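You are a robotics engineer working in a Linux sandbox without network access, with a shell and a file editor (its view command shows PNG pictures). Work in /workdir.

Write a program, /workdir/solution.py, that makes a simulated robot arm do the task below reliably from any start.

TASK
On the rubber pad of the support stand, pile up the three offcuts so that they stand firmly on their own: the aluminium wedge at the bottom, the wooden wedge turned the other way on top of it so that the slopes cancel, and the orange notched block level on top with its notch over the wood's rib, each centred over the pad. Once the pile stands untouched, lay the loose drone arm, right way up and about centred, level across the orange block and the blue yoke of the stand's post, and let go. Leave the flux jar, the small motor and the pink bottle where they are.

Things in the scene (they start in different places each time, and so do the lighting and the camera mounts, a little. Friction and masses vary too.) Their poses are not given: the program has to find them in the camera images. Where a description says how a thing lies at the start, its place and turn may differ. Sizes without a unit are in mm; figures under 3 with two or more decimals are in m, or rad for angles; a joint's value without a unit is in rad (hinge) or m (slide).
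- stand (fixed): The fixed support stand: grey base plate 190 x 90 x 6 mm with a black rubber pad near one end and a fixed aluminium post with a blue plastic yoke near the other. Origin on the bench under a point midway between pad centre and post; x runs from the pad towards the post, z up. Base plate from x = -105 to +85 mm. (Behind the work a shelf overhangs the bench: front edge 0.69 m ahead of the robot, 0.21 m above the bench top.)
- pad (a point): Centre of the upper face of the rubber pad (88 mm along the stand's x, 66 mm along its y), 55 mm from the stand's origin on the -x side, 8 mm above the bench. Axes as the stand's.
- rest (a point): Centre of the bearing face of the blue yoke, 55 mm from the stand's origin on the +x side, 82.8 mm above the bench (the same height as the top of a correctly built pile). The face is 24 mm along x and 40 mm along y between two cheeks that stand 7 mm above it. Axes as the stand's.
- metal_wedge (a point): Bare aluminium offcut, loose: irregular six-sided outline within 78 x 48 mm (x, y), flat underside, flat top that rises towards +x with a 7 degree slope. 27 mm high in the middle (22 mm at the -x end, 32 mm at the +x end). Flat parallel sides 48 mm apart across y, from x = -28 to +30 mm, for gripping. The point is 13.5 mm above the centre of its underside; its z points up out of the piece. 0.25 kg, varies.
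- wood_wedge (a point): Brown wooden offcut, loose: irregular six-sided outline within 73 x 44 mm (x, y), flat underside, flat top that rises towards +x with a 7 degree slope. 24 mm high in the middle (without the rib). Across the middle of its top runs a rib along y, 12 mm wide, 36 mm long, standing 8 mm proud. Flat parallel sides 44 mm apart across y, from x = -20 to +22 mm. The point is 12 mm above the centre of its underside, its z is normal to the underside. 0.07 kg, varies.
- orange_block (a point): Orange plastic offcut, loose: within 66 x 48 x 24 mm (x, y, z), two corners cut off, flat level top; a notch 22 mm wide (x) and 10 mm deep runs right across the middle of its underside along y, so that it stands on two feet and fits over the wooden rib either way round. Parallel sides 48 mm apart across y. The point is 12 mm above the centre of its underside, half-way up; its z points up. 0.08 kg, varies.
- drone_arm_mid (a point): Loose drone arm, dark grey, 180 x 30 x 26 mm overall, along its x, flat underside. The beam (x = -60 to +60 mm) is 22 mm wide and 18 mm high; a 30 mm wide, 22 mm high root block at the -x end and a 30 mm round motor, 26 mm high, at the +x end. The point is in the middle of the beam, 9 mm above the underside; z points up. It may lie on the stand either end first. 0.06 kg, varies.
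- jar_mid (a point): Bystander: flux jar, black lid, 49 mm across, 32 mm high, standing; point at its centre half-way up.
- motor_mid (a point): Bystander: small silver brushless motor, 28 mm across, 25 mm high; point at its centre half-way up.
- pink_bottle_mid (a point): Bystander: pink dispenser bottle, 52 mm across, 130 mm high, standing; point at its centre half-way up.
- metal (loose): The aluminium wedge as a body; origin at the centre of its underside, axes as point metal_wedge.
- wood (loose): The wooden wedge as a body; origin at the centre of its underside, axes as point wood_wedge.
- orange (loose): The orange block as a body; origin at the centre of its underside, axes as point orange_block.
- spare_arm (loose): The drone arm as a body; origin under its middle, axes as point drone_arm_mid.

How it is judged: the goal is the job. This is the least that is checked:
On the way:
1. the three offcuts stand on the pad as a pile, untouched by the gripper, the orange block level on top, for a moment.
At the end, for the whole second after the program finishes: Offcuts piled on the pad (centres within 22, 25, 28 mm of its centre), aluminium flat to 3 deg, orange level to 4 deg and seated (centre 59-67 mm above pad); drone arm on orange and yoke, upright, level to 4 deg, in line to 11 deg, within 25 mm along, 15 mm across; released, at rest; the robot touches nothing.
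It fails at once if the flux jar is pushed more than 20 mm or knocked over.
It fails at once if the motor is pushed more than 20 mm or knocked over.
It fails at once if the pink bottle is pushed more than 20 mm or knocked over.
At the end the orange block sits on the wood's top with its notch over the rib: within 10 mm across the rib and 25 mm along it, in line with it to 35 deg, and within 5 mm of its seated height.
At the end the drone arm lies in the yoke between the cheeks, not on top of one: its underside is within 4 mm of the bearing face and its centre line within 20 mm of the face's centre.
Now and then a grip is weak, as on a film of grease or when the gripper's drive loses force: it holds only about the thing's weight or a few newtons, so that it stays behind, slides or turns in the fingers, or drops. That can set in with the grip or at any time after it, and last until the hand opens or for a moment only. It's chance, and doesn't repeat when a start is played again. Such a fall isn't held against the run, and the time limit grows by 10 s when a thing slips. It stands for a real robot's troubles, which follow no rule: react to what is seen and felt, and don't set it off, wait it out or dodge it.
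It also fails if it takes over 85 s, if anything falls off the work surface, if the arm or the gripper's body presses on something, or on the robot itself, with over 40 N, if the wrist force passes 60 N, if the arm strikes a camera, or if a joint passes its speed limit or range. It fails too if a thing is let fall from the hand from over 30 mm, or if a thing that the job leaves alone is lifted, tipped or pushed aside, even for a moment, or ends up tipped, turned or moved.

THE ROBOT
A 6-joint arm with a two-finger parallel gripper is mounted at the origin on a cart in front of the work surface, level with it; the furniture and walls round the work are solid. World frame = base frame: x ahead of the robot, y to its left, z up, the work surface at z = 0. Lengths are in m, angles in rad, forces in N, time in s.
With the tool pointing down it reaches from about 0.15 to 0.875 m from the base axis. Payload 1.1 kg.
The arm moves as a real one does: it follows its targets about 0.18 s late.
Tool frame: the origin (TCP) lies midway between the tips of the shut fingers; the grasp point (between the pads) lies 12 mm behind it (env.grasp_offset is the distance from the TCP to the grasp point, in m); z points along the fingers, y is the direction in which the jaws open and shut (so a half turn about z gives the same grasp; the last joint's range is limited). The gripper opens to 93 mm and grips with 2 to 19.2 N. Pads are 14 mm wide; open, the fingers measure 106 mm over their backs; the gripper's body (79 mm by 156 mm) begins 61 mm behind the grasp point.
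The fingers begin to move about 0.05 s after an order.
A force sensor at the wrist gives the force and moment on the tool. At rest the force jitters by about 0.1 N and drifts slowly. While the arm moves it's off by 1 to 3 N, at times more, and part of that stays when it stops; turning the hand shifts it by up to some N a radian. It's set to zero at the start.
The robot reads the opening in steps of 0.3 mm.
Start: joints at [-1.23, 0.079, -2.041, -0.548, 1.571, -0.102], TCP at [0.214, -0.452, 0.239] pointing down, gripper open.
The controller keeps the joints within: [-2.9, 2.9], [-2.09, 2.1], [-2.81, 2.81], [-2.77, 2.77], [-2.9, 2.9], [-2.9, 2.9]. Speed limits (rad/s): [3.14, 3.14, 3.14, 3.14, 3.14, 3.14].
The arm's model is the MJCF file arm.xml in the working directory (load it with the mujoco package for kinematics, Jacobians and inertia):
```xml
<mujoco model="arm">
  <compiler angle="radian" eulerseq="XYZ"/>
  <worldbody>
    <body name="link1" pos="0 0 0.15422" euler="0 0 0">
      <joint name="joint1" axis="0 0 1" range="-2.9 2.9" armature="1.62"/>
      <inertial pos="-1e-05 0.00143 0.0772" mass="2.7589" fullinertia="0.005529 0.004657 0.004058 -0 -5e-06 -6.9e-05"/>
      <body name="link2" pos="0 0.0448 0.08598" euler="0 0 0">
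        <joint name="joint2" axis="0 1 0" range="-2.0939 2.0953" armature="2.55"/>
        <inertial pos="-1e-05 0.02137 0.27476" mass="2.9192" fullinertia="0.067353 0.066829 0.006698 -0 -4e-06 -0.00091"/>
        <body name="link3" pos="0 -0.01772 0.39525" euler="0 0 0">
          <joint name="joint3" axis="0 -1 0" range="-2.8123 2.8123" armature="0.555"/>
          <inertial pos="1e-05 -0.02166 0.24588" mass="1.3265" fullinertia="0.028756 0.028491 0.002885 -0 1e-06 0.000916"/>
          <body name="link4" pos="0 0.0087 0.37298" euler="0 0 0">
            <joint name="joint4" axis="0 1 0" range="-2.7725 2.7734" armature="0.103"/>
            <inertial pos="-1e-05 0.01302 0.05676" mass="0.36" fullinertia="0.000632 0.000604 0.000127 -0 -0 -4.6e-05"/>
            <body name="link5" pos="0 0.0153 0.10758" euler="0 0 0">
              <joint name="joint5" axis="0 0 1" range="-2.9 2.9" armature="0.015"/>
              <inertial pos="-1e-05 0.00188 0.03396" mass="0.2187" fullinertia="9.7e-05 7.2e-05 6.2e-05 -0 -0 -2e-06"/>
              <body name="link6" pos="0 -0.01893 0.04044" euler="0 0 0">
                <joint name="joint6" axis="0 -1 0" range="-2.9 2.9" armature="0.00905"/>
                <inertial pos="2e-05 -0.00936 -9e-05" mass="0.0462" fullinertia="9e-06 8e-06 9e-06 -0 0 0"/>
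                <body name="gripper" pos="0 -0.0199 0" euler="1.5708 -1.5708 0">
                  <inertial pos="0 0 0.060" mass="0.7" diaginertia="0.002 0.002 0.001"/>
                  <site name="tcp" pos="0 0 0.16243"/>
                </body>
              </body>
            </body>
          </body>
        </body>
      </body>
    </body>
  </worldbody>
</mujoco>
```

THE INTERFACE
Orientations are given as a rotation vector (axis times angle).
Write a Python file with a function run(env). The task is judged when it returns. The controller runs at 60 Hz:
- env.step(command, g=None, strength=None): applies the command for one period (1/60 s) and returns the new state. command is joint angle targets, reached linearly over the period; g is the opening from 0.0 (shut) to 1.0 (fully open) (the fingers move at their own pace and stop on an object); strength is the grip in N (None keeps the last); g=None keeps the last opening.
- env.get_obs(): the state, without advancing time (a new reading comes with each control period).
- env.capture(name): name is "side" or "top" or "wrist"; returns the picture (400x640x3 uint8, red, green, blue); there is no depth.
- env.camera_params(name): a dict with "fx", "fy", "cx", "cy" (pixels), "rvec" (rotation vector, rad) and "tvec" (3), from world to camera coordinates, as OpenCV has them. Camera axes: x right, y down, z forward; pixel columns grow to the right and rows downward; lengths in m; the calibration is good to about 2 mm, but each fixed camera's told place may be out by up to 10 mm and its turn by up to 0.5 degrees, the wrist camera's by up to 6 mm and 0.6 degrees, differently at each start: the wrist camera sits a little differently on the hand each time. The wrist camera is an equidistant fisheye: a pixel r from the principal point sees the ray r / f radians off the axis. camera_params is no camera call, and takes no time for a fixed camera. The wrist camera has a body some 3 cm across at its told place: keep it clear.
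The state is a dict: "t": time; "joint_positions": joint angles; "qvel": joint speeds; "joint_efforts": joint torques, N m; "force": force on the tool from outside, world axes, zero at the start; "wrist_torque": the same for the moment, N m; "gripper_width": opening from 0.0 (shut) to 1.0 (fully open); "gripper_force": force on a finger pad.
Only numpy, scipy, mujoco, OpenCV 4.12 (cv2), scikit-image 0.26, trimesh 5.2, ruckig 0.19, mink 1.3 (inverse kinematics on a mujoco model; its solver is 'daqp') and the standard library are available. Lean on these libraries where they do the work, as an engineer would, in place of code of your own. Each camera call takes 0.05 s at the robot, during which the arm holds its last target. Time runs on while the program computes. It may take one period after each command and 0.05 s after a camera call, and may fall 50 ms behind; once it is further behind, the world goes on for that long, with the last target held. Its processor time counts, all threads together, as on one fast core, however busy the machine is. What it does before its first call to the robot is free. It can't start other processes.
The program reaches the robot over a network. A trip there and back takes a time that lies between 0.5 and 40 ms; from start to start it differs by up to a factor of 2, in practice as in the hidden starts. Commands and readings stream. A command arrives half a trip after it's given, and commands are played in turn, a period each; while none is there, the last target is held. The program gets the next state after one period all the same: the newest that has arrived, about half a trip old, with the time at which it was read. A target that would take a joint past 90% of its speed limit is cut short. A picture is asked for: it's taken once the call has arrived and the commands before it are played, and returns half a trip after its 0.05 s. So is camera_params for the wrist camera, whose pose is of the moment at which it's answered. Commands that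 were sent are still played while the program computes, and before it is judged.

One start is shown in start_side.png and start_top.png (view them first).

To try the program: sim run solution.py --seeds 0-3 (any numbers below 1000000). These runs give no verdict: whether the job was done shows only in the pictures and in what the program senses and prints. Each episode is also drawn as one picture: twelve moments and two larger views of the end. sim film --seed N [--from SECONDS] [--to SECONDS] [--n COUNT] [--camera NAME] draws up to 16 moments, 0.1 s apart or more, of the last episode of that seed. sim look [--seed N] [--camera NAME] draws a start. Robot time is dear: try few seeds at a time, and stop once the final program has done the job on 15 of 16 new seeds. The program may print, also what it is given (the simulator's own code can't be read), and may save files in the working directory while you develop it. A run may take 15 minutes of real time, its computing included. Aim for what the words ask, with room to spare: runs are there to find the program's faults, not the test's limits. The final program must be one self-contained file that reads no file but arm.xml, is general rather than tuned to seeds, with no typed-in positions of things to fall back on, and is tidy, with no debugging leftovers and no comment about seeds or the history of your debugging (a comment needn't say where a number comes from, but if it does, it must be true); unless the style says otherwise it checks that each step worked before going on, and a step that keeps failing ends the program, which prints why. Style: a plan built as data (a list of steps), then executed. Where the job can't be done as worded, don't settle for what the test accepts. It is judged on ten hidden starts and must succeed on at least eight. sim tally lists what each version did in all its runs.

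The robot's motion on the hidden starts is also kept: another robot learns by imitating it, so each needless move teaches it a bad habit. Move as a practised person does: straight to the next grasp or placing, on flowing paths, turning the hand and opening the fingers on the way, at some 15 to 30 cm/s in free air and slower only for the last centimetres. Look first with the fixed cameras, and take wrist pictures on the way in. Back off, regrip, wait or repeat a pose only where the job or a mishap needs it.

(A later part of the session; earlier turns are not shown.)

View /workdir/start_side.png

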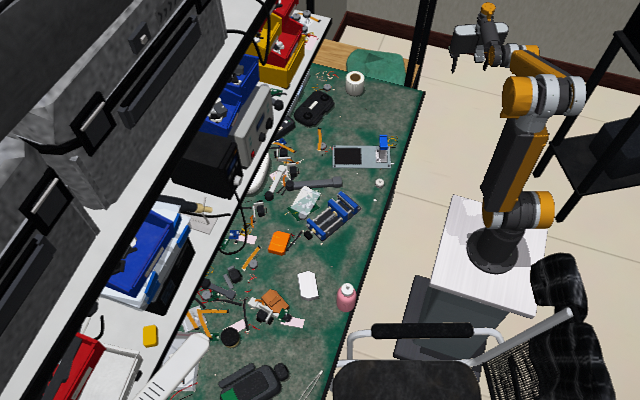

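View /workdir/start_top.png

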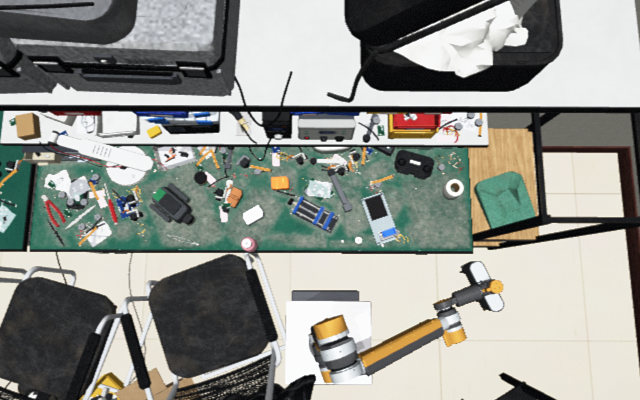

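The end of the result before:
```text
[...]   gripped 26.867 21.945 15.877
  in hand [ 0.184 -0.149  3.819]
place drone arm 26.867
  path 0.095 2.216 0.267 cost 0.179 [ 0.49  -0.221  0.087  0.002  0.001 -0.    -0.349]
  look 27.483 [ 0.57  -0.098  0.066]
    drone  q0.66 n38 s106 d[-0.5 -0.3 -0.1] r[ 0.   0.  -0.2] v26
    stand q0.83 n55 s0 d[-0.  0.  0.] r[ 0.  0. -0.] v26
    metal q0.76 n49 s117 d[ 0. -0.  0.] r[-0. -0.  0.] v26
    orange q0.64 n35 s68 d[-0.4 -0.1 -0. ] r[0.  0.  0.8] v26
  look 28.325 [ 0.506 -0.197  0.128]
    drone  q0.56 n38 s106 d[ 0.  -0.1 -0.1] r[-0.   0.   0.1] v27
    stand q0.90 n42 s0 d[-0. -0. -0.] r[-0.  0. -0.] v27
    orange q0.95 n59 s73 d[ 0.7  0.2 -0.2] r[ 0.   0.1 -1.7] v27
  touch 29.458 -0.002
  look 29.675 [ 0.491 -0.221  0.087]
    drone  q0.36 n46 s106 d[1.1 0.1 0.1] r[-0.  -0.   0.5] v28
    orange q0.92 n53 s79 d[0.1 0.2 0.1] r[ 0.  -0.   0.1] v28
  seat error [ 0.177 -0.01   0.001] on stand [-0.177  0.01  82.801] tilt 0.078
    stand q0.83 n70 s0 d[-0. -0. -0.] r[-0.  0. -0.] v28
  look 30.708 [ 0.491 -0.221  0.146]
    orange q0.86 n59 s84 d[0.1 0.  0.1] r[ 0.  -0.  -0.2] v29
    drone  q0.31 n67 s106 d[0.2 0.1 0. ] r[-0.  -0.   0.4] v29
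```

View /workdir/pics/o.png

View /workdir/pics/film_28_16.png

```bash
cd /workdir; cat > dev/trace.py <<'E'
import sys,pickle,numpy as np;sys.path.insert(0,'dev')
from survey import fk
np.set_printoptions(suppress=True,linewidth=200)
d=pickle.load(open(f'data/run_{sys.argv[1]}.pkl','rb'));st=int(sys.argv[2]);a=list(map(float,sys.argv[3:]))
for t0,t1 in zip(a[::2],a[1::2]):
    for q,g,o in [l for l in d['log'] if t0<=l[2]['t']<=t1][::st]:
        print('%.2f'%o['t'],(fk(q)[0]*1e3).round(1),(fk(o['joint_positions'])[0]*1e3).round(1),'F',o['force'].round(1),'M',o['wrist_torque'].round(2),'w%.1f f%.1f'%(o['gripper_width']*93,o['gripper_force']))
    print()
E
python dev/trace.py 16 3 4.1 4.9 7.6 8.7 15.9 16.9 22.9 23.6 29.1 29.8
```

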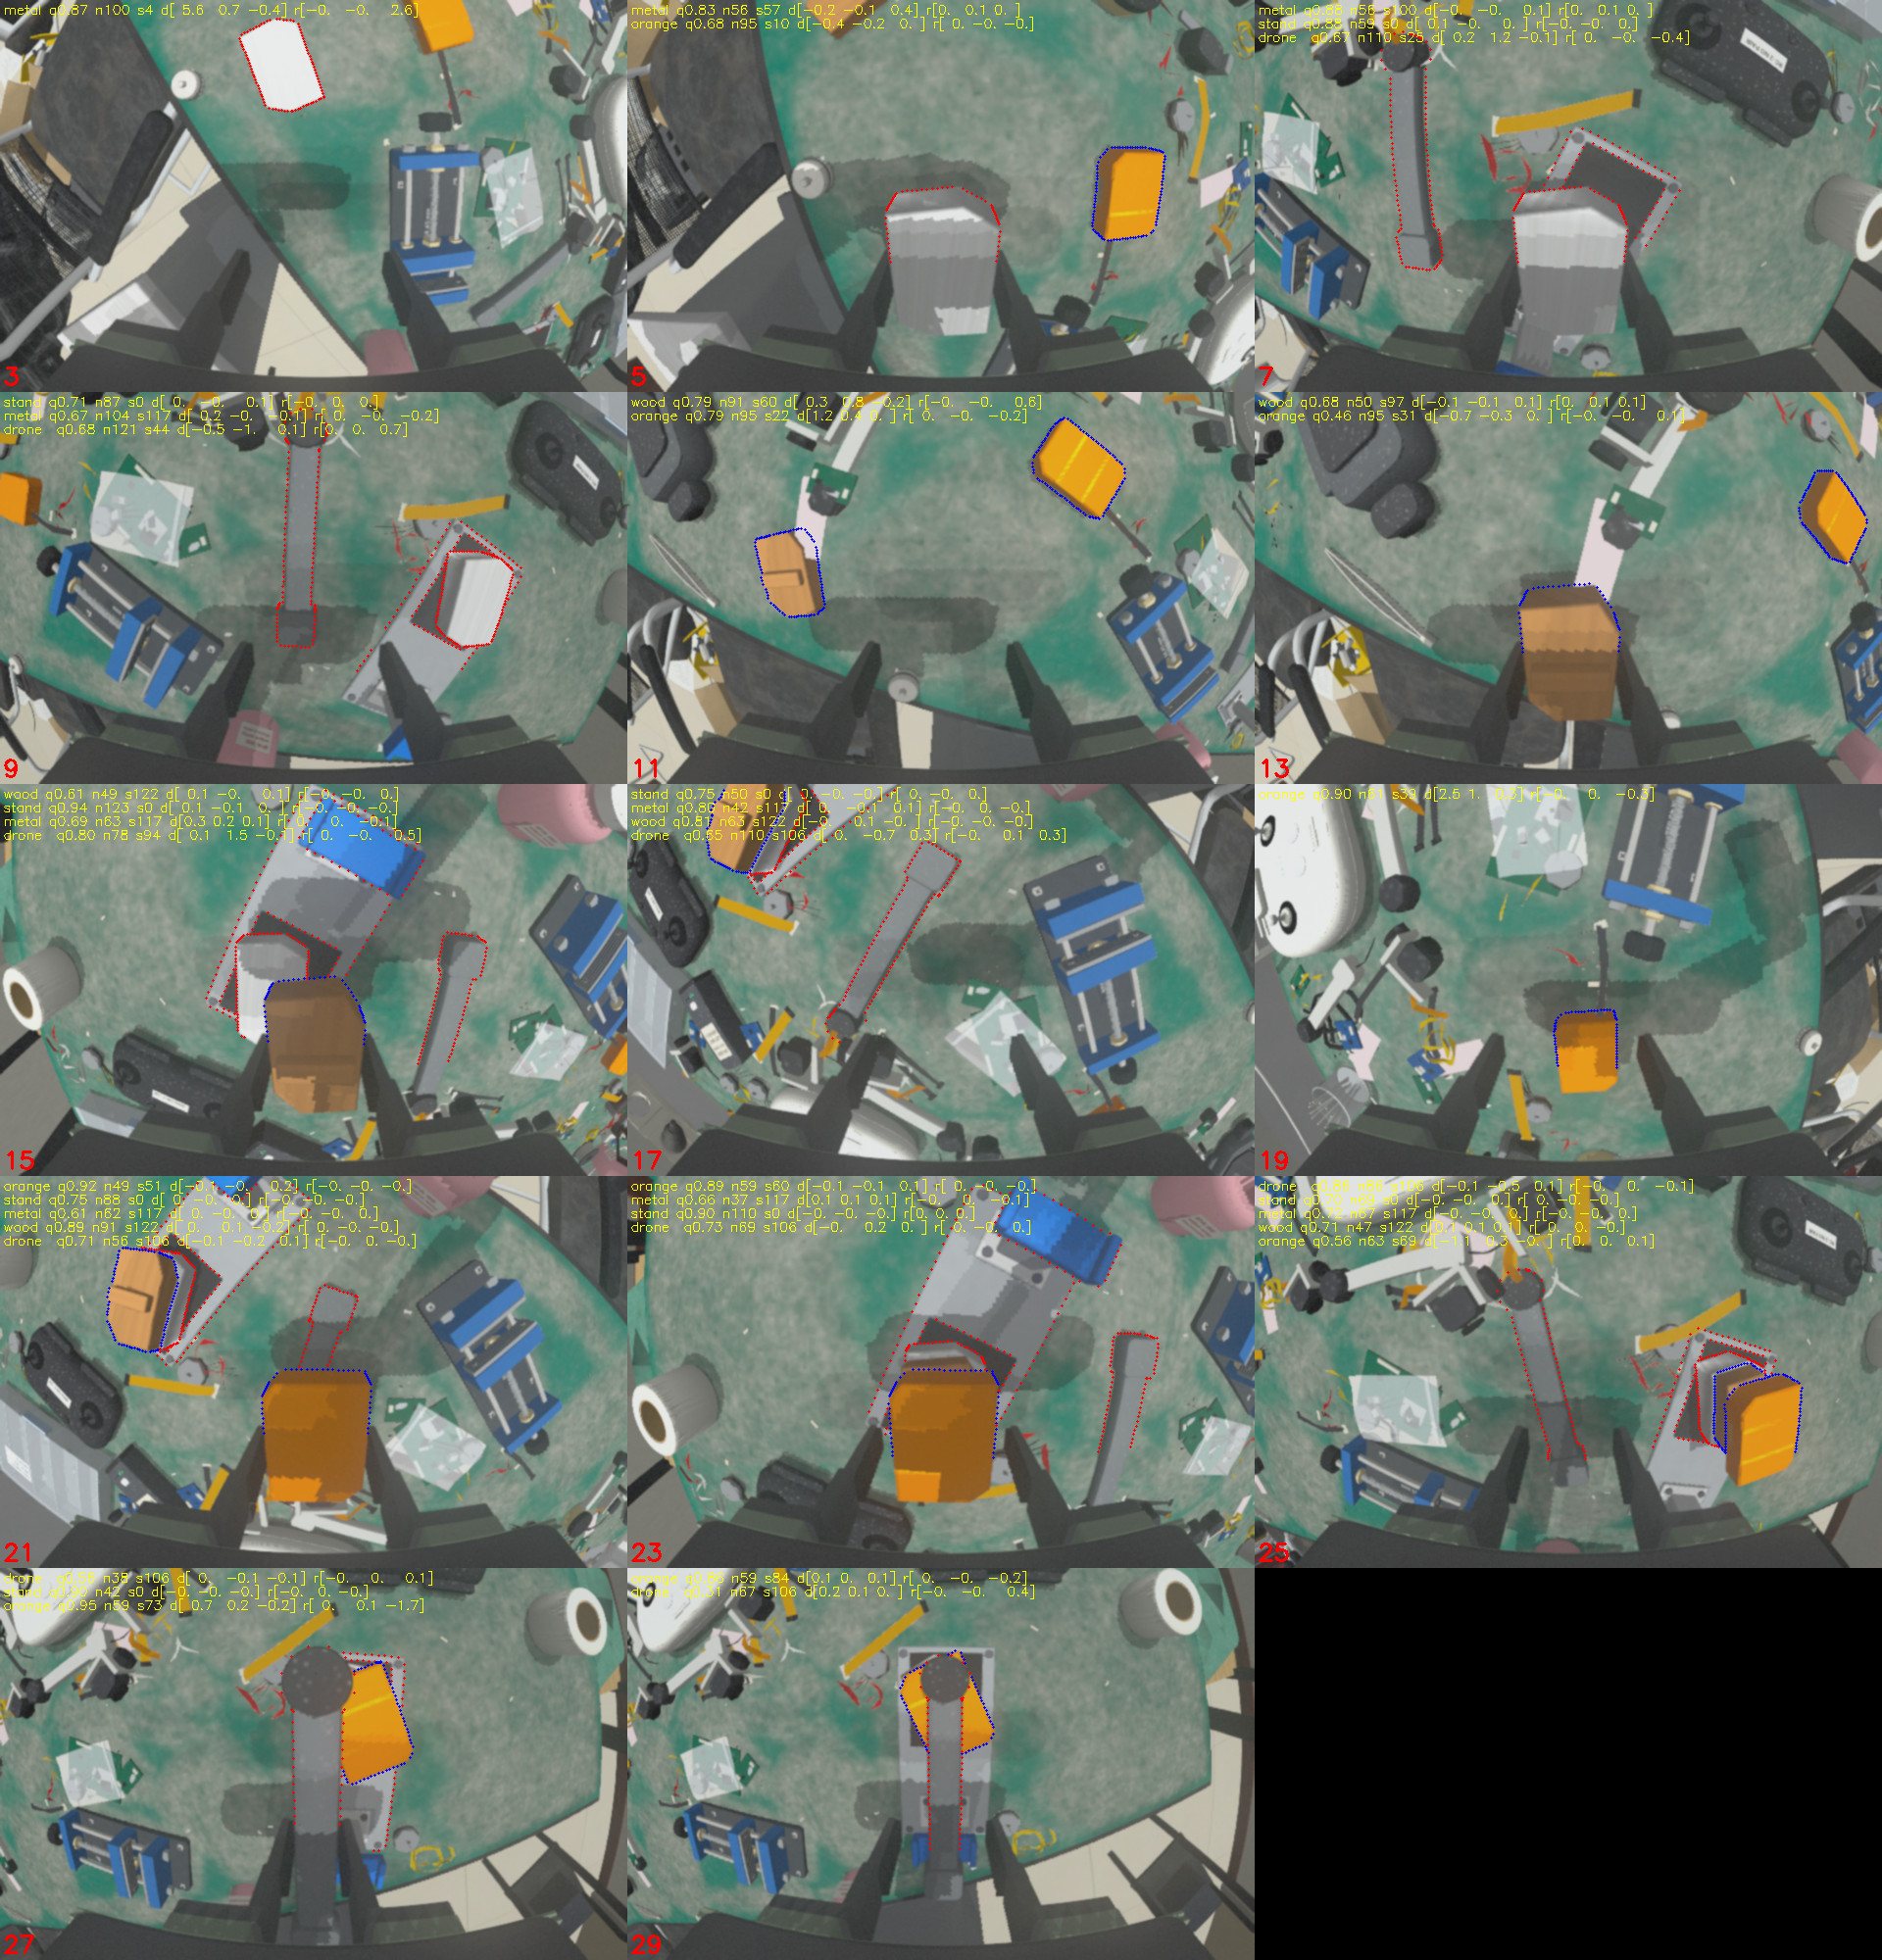

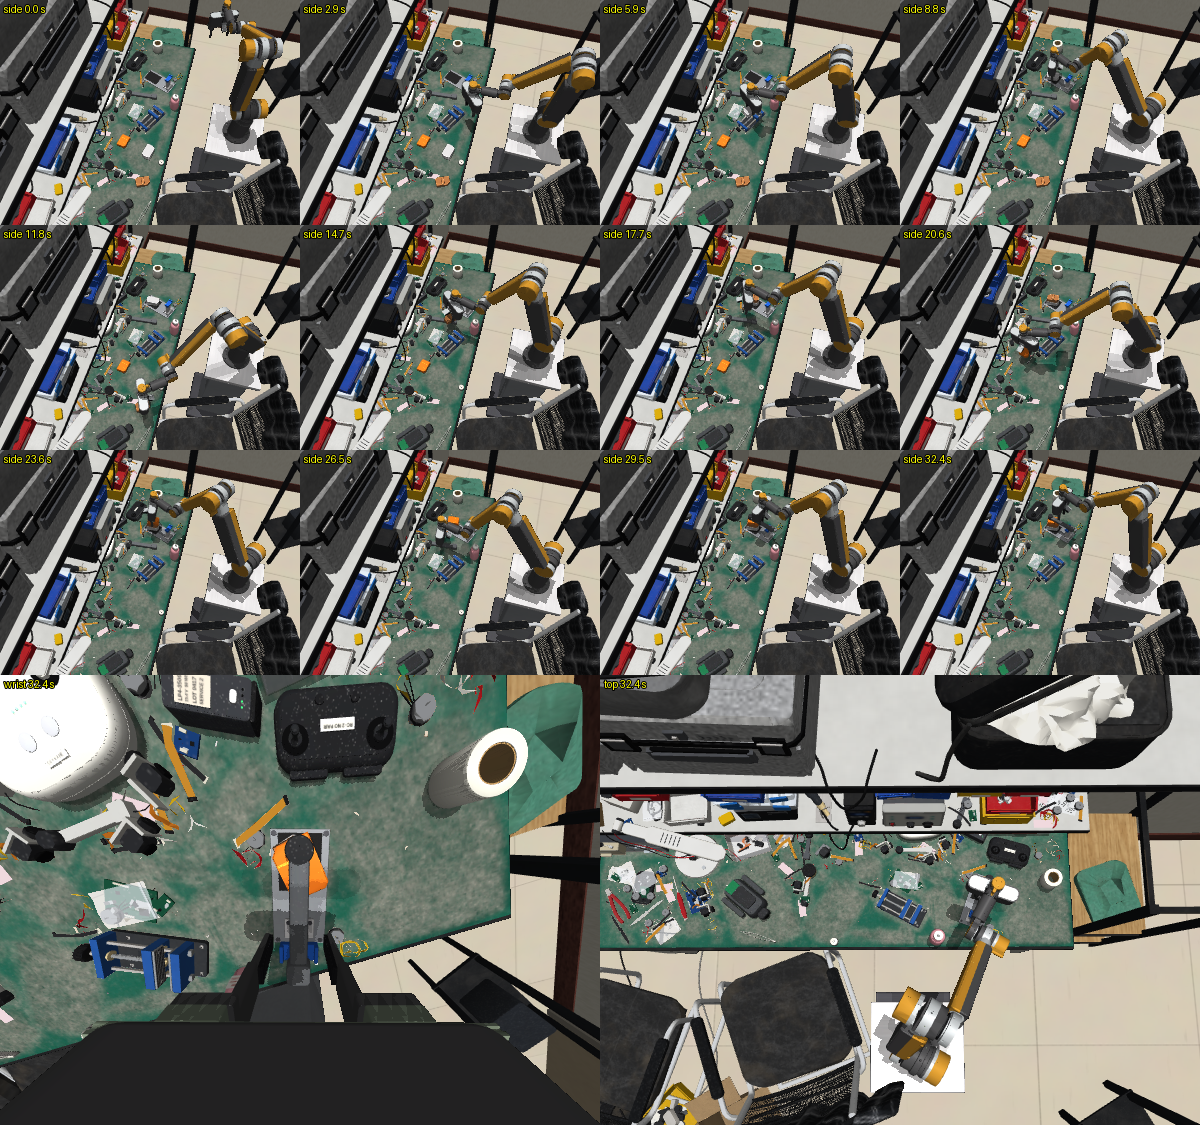

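```text
4.10 [438.9 248.7  11.3] [437.7 248.7  29. ] F [-0.1  0.7 -0.4] M [ 0.06 -0.01  0.02] w70.0 f0.0
4.15 [438.9 248.7   8.6] [437.7 248.7  23.7] F [ 0.   0.5 -0.5] M [ 0.05 -0.    0.02] w70.0 f0.0
4.20 [438.9 248.6   6.3] [437.8 248.8  19.2] F [0.2 0.2 0.1] M [ 0.05 -0.01  0.01] w70.0 f0.0
4.25 [438.9 248.6   4.3] [438.1 248.9  15.4] F [-0.4  1.1  0.3] M [ 0.06 -0.    0.02] w70.0 f0.0
4.30 [438.9 248.6   4.3] [438.2 248.9  12.2] F [-0.2  0.6  0.1] M [ 0.06 -0.    0.01] w70.0 f0.0
4.35 [438.9 248.6   4.3] [438.3 249.    9.4] F [ 0.3  1.  -0. ] M [ 0.05 -0.02  0.03] w70.0 f0.0
4.40 [438.9 248.6   4.3] [438.3 249.    7.4] F [-0.3  0.7 -0.4] M [0.05 0.   0.01] w70.0 f0.0
4.45 [438.9 248.6   4.3] [438.4 249.    6.1] F [0.1 0.6 0.1] M [ 0.05 -0.    0.01] w68.8 f0.0
4.50 [438.9 248.6   4.3] [438.5 249.1   5.5] F [ 0.   0.5 -0.1] M [0.04 0.   0.02] w59.8 f0.0
4.55 [438.9 248.6   4.3] [438.7 249.    5.2] F [ 0.4 -2.7  5.1] M [-0.39  0.3   0.02] w47.8 f14.6
4.60 [438.9 248.6   6.1] [438.8 249.    5.2] F [-3.7 -1.7  6.4] M [-0.3   0.85  0.03] w47.8 f19.0
4.65 [438.9 248.6   8.9] [438.8 249.    5.2] F [-3.9 -1.7  6.5] M [-0.3   0.89  0.04] w47.8 f19.0
4.70 [438.9 248.6  14.5] [438.8 249.    5.2] F [-1.4 -0.1  1.8] M [-0.05  0.33  0.03] w47.8 f19.0
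4.75 [438.9 248.6  22.3] [438.3 248.8   5.5] F [-0.6  1.1 -3. ] M [0.07 0.03 0.02] w47.8 f19.0
4.80 [438.9 248.6  32.4] [438.2 248.6   7.6] F [ 0.8  0.6 -2.5] M [ 0.04 -0.01  0.01] w47.8 f19.0
4.85 [438.9 248.6  44.7] [438.2 248.5  12.1] F [ 0.8  0.3 -2.8] M [ 0.06 -0.01  0.02] w47.8 f19.0
4.90 [439.1 247.9  56.6] [438.4 248.5  18.7] F [ 0.1  0.5 -3.3] M [0.05 0.01 0.01] w47.8 f19.0

7.61 [ 542.9 -239.6   19.7] [ 542.9 -239.2   26.5] F [ 0.3 -0.3 -1.7] M [ 0.01 -0.01  0.02] w47.8 f19.0
7.66 [ 542.9 -239.6   18.5] [ 542.9 -239.3   24.5] F [ 0.1  0.5 -2.4] M [ 0.02 -0.01 -0.  ] w47.8 f19.0
7.71 [ 542.9 -239.6   17.5] [ 542.9 -239.4   22.7] F [ 0.9 -0.  -2.2] M [ 0.02 -0.01  0.01] w47.8 f19.0
7.76 [ 542.9 -239.6   16.5] [ 542.9 -239.4   21.1] F [ 0.9  0.  -2.3] M [ 0.03 -0.01 -0.  ] w47.8 f19.0
7.81 [ 542.9 -239.6   15.7] [ 542.9 -239.5   19.8] F [ 0.4 -0.  -2.3] M [ 0.01 -0.01  0.01] w47.8 f19.0
7.86 [ 542.9 -239.6   15. ] [ 542.9 -239.5   18.6] F [ 0.6 -0.3 -1.9] M [ 0.01 -0.02  0.01] w47.8 f19.0
7.91 [ 542.9 -239.6   14.4] [ 542.9 -239.5   17.5] F [ 0.9  0.2 -2.2] M [ 0.03 -0.02 -0.  ] w47.8 f19.0
7.96 [ 542.9 -239.6   13.8] [ 542.9 -239.6   16.6] F [ 0.5  0.1 -2. ] M [ 0.02 -0.02  0.  ] w47.8 f19.0
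8.01 [ 542.9 -239.6   13.3] [ 542.9 -239.6   15.8] F [ 0.6  0.3 -1.9] M [ 0.02 -0.01  0.01] w47.8 f19.0
8.06 [ 542.9 -239.6   12.8] [ 542.9 -239.6   15.1] F [ 0.2  0.  -2.1] M [ 0.02 -0.01  0.  ] w47.8 f19.0
8.11 [ 542.9 -239.6   12.3] [ 542.9 -239.6   14.5] F [ 0.6 -0.  -2.3] M [ 0.02 -0.01  0.  ] w47.8 f19.0
8.16 [ 542.9 -239.6   11.8] [ 542.9 -239.6   13.9] F [ 0.2  0.1 -2. ] M [ 0.03 -0.    0.  ] w47.8 f19.0
8.21 [ 542.9 -239.6   11.3] [ 543.  -239.6   13.4] F [ 0.3  0.4 -0.4] M [ 0.1   0.09 -0.  ] w47.8 f19.0
8.26 [ 542.9 -239.6   13.2] [ 543.1 -239.6   13.2] F [-4.7  3.   7.1] M [0.67 1.07 0.03] w47.8 f19.0
8.31 [ 542.9 -239.6   13.2] [ 543.2 -239.6   13.2] F [-5.   3.4  7.2] M [0.72 1.12 0.05] w47.8 f19.0
8.36 [ 542.9 -239.6   13.2] [ 543.4 -239.8   13.3] F [-0.   0.3  0.3] M [0.03 0.01 0.  ] w51.1 f0.0
8.41 [ 542.9 -239.6   13.2] [ 543.6 -239.9   13.4] F [0.5 0.1 0.3] M [ 0.02 -0.02  0.01] w61.3 f0.0
8.53 [ 542.9 -239.6   14.8] [ 543.5 -239.9   13.3] F [ 0.3 -0.1 -0.3] M [ 0.02 -0.01  0.01] w69.4 f0.0
8.58 [ 542.9 -239.6   17.7] [ 543.4 -239.8   13.2] F [ 0.1  0.3 -0.2] M [ 0.02 -0.01  0.  ] w69.7 f0.0
8.63 [ 542.9 -239.6   23.3] [ 543.1 -239.6   13.1] F [ 0.1  0.4 -0.3] M [ 0.03  0.   -0.01] w70.0 f0.0
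8.68 [ 542.9 -239.6   31.2] [ 542.9 -239.5   14. ] F [ 0.2  0.3 -0.6] M [ 0.02 -0.   -0.01] w70.0 f0.0

15.90 [ 543.3 -239.8   47.4] [ 543.1 -239.1   54.9] F [-0.1  0.7 -0.7] M [0.02 0.1  0.02] w43.9 f19.0
15.95 [ 543.3 -239.8   46. ] [ 543.2 -239.2   52.6] F [-0.2  0.1 -1.1] M [0.01 0.12 0.02] w43.9 f19.0
16.00 [ 543.3 -239.8   44.7] [ 543.2 -239.3   50.6] F [-0.4  0.1 -1. ] M [0.02 0.12 0.02] w43.9 f19.0
16.05 [ 543.3 -239.8   43.7] [ 543.3 -239.4   48.9] F [-0.2  0.8 -0.9] M [0.02 0.12 0.02] w43.9 f19.0
16.10 [ 543.3 -239.8   42.7] [ 543.3 -239.5   47.3] F [-0.2  0.5 -0.6] M [0.02 0.1  0.02] w43.9 f19.0
16.15 [ 543.3 -239.8   41.9] [ 543.3 -239.6   46. ] F [-0.2  0.9 -0.8] M [0.03 0.1  0.02] w43.9 f19.0
16.20 [ 543.3 -239.8   41.2] [ 543.3 -239.7   44.8] F [-0.6  0.8 -0.6] M [0.04 0.11 0.02] w43.9 f19.0
16.25 [ 543.3 -239.8   40.6] [ 543.3 -239.7   43.7] F [-0.6  0.5 -1. ] M [0.03 0.11 0.02] w43.9 f19.0
16.30 [ 543.3 -239.8   40. ] [ 543.3 -239.7   42.8] F [-0.5  0.6 -1.2] M [0.03 0.11 0.02] w43.9 f19.0
16.35 [ 543.3 -239.8   39.6] [ 543.3 -239.7   42. ] F [-0.4  0.4 -1. ] M [0.03 0.11 0.02] w43.9 f19.0
16.40 [ 543.3 -239.8   39.1] [ 543.3 -239.8   41.3] F [-0.4  0.9 -0.8] M [0.03 0.11 0.03] w43.9 f19.0
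16.45 [ 543.3 -239.8   38.6] [ 543.5 -239.8   41. ] F [-7.7  3.8  9.2] M [0.79 1.22 0.19] w43.9 f19.0
16.50 [ 543.3 -239.8   41. ] [ 543.6 -239.9   41. ] F [-8.7  4.4  9.9] M [0.91 1.39 0.24] w43.9 f19.0
16.55 [ 543.3 -239.8   41. ] [ 543.7 -240.    40.9] F [ 0.6  0.5 -0.2] M [0.03 0.03 0.02] w44.8 f0.0
16.60 [ 543.3 -239.8   41. ] [ 543.8 -240.    40.9] F [-0.7  0.5 -0.1] M [0.03 0.1  0.03] w53.8 f0.0
16.73 [ 543.3 -239.8   42. ] [ 543.7 -239.9   40.8] F [-0.4  0.4  0.2] M [0.03 0.1  0.02] w65.2 f0.0
16.77 [ 543.3 -239.8   44.2] [ 543.6 -239.9   40.7] F [-0.3  0.4  0.2] M [0.03 0.1  0.03] w65.8 f0.0
16.82 [ 543.3 -239.8   49. ] [ 543.4 -239.8   40.5] F [-0.5  0.3  0.1] M [0.03 0.09 0.01] w65.8 f0.0
16.88 [ 543.3 -239.8   56.1] [ 543.1 -239.6   41. ] F [-0.6  0.3 -0.2] M [0.02 0.1  0.01] w65.8 f0.0

22.91 [ 543.6 -240.    66.7] [ 544.  -240.    70.9] F [-0.3  0.5 -1.1] M [0.02 0.04 0.02] w47.8 f19.0
22.96 [ 543.6 -240.    66. ] [ 543.9 -240.    69.7] F [-0.8  0.7 -0.7] M [0.05 0.04 0.03] w47.8 f19.0
23.01 [ 543.6 -240.    65.4] [ 543.8 -240.    68.6] F [-0.6  0.6 -0.7] M [0.04 0.04 0.03] w47.8 f19.0
23.06 [ 543.6 -240.    64.8] [ 543.8 -240.    67.7] F [-0.6  0.5 -0.7] M [0.04 0.03 0.02] w47.8 f19.0
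23.11 [ 543.6 -240.    64.4] [ 543.8 -240.    66.8] F [-0.8  0.4 -1. ] M [0.03 0.03 0.02] w47.8 f19.0
23.16 [ 543.6 -240.    63.9] [ 543.7 -240.    66.1] F [-0.5  0.7 -0.7] M [0.04 0.03 0.02] w47.8 f19.0
23.21 [ 543.6 -240.    63.4] [ 543.7 -240.1   65.5] F [-0.6  0.7 -0.6] M [0.04 0.03 0.02] w47.8 f19.0
23.26 [ 543.6 -240.    62.9] [ 543.9 -240.1   65.3] F [-3.8  2.2  5.3] M [0.44 0.67 0.04] w47.8 f19.0
23.31 [ 543.6 -240.    65.3] [ 544.1 -240.2   65.3] F [-5.9  3.1  8.3] M [0.62 0.98 0.05] w47.8 f19.0
23.36 [ 543.6 -240.    65.3] [ 544.1 -240.3   65.2] F [ 1.  -0.   0.1] M [ 0.02 -0.05  0.02] w49.0 f0.0
23.41 [ 543.6 -240.    65.3] [ 544.  -240.2   65. ] F [-0.4  0.2  0.3] M [0.03 0.04 0.01] w57.7 f0.0
23.52 [ 543.6 -240.    66.3] [ 543.8 -240.1   64.9] F [-0.2  0.4  0.4] M [0.03 0.02 0.01] w68.8 f0.0
23.57 [ 543.6 -240.    68.5] [ 543.7 -240.1   64.8] F [-0.2  0.   0.4] M [0.03 0.02 0.01] w69.7 f0.0

29.11 [ 490.8 -220.5   88.6] [ 490.9 -220.4   92.2] F [ 0.2 -0.1 -0.5] M [ 0.01 -0.    0.  ] w21.6 f19.0
29.16 [ 490.8 -220.5   88. ] [ 490.9 -220.4   91.2] F [ 0.2  0.1 -0.5] M [ 0.02 -0.02 -0.  ] w21.6 f19.0
29.21 [ 490.8 -220.5   87.4] [ 490.8 -220.4   90.2] F [-0.1  0.1  0. ] M [ 0.   -0.01  0.  ] w21.6 f19.0
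29.26 [ 490.8 -220.5   86.9] [ 490.8 -220.5   89.4] F [ 0.5  0.4 -0.6] M [ 0.02 -0.   -0.  ] w21.6 f19.0
29.31 [ 490.8 -220.5   86.4] [ 490.8 -220.5   88.7] F [ 0.2  0.4 -0.8] M [ 0.02 -0.01 -0.01] w21.6 f19.0
29.36 [ 490.8 -220.5   85.9] [ 490.8 -220.5   88. ] F [ 0.3  0.2 -0.8] M [ 0.01 -0.02  0.01] w21.6 f19.0
29.41 [ 490.8 -220.5   85.4] [ 490.8 -220.5   87.4] F [-0.4  0.1 -0.4] M [ 0.   -0.01 -0.  ] w21.6 f19.0
29.46 [ 490.8 -220.5   87.2] [ 490.9 -220.6   87.2] F [-6.   3.3  9.1] M [ 0.57  1.06 -0.01] w21.6 f19.0
29.51 [ 490.8 -220.5   87.2] [ 491.1 -220.6   87.2] F [-6.4  3.4  9.3] M [ 0.58  1.12 -0.  ] w21.6 f19.0
29.56 [ 490.8 -220.5   87.2] [ 491.  -220.6   87. ] F [-1.   0.4 -0.3] M [ 0.02  0.07 -0.01] w25.3 f0.0
29.61 [ 490.8 -220.5   87.2] [ 491.  -220.6   86.9] F [-0.1  0.3  0.1] M [ 0.01 -0.01  0.  ] w35.5 f0.0
29.73 [ 490.8 -220.5   88.3] [ 490.8 -220.5   86.8] F [0.3 0.3 0.3] M [0. 0. 0.] w43.3 f0.0
29.77 [ 490.8 -220.5   91.7] [ 490.7 -220.4   86.7] F [-0.1 -0.2  0.2] M [-0.    0.01 -0.01] w43.9 f0.0
```

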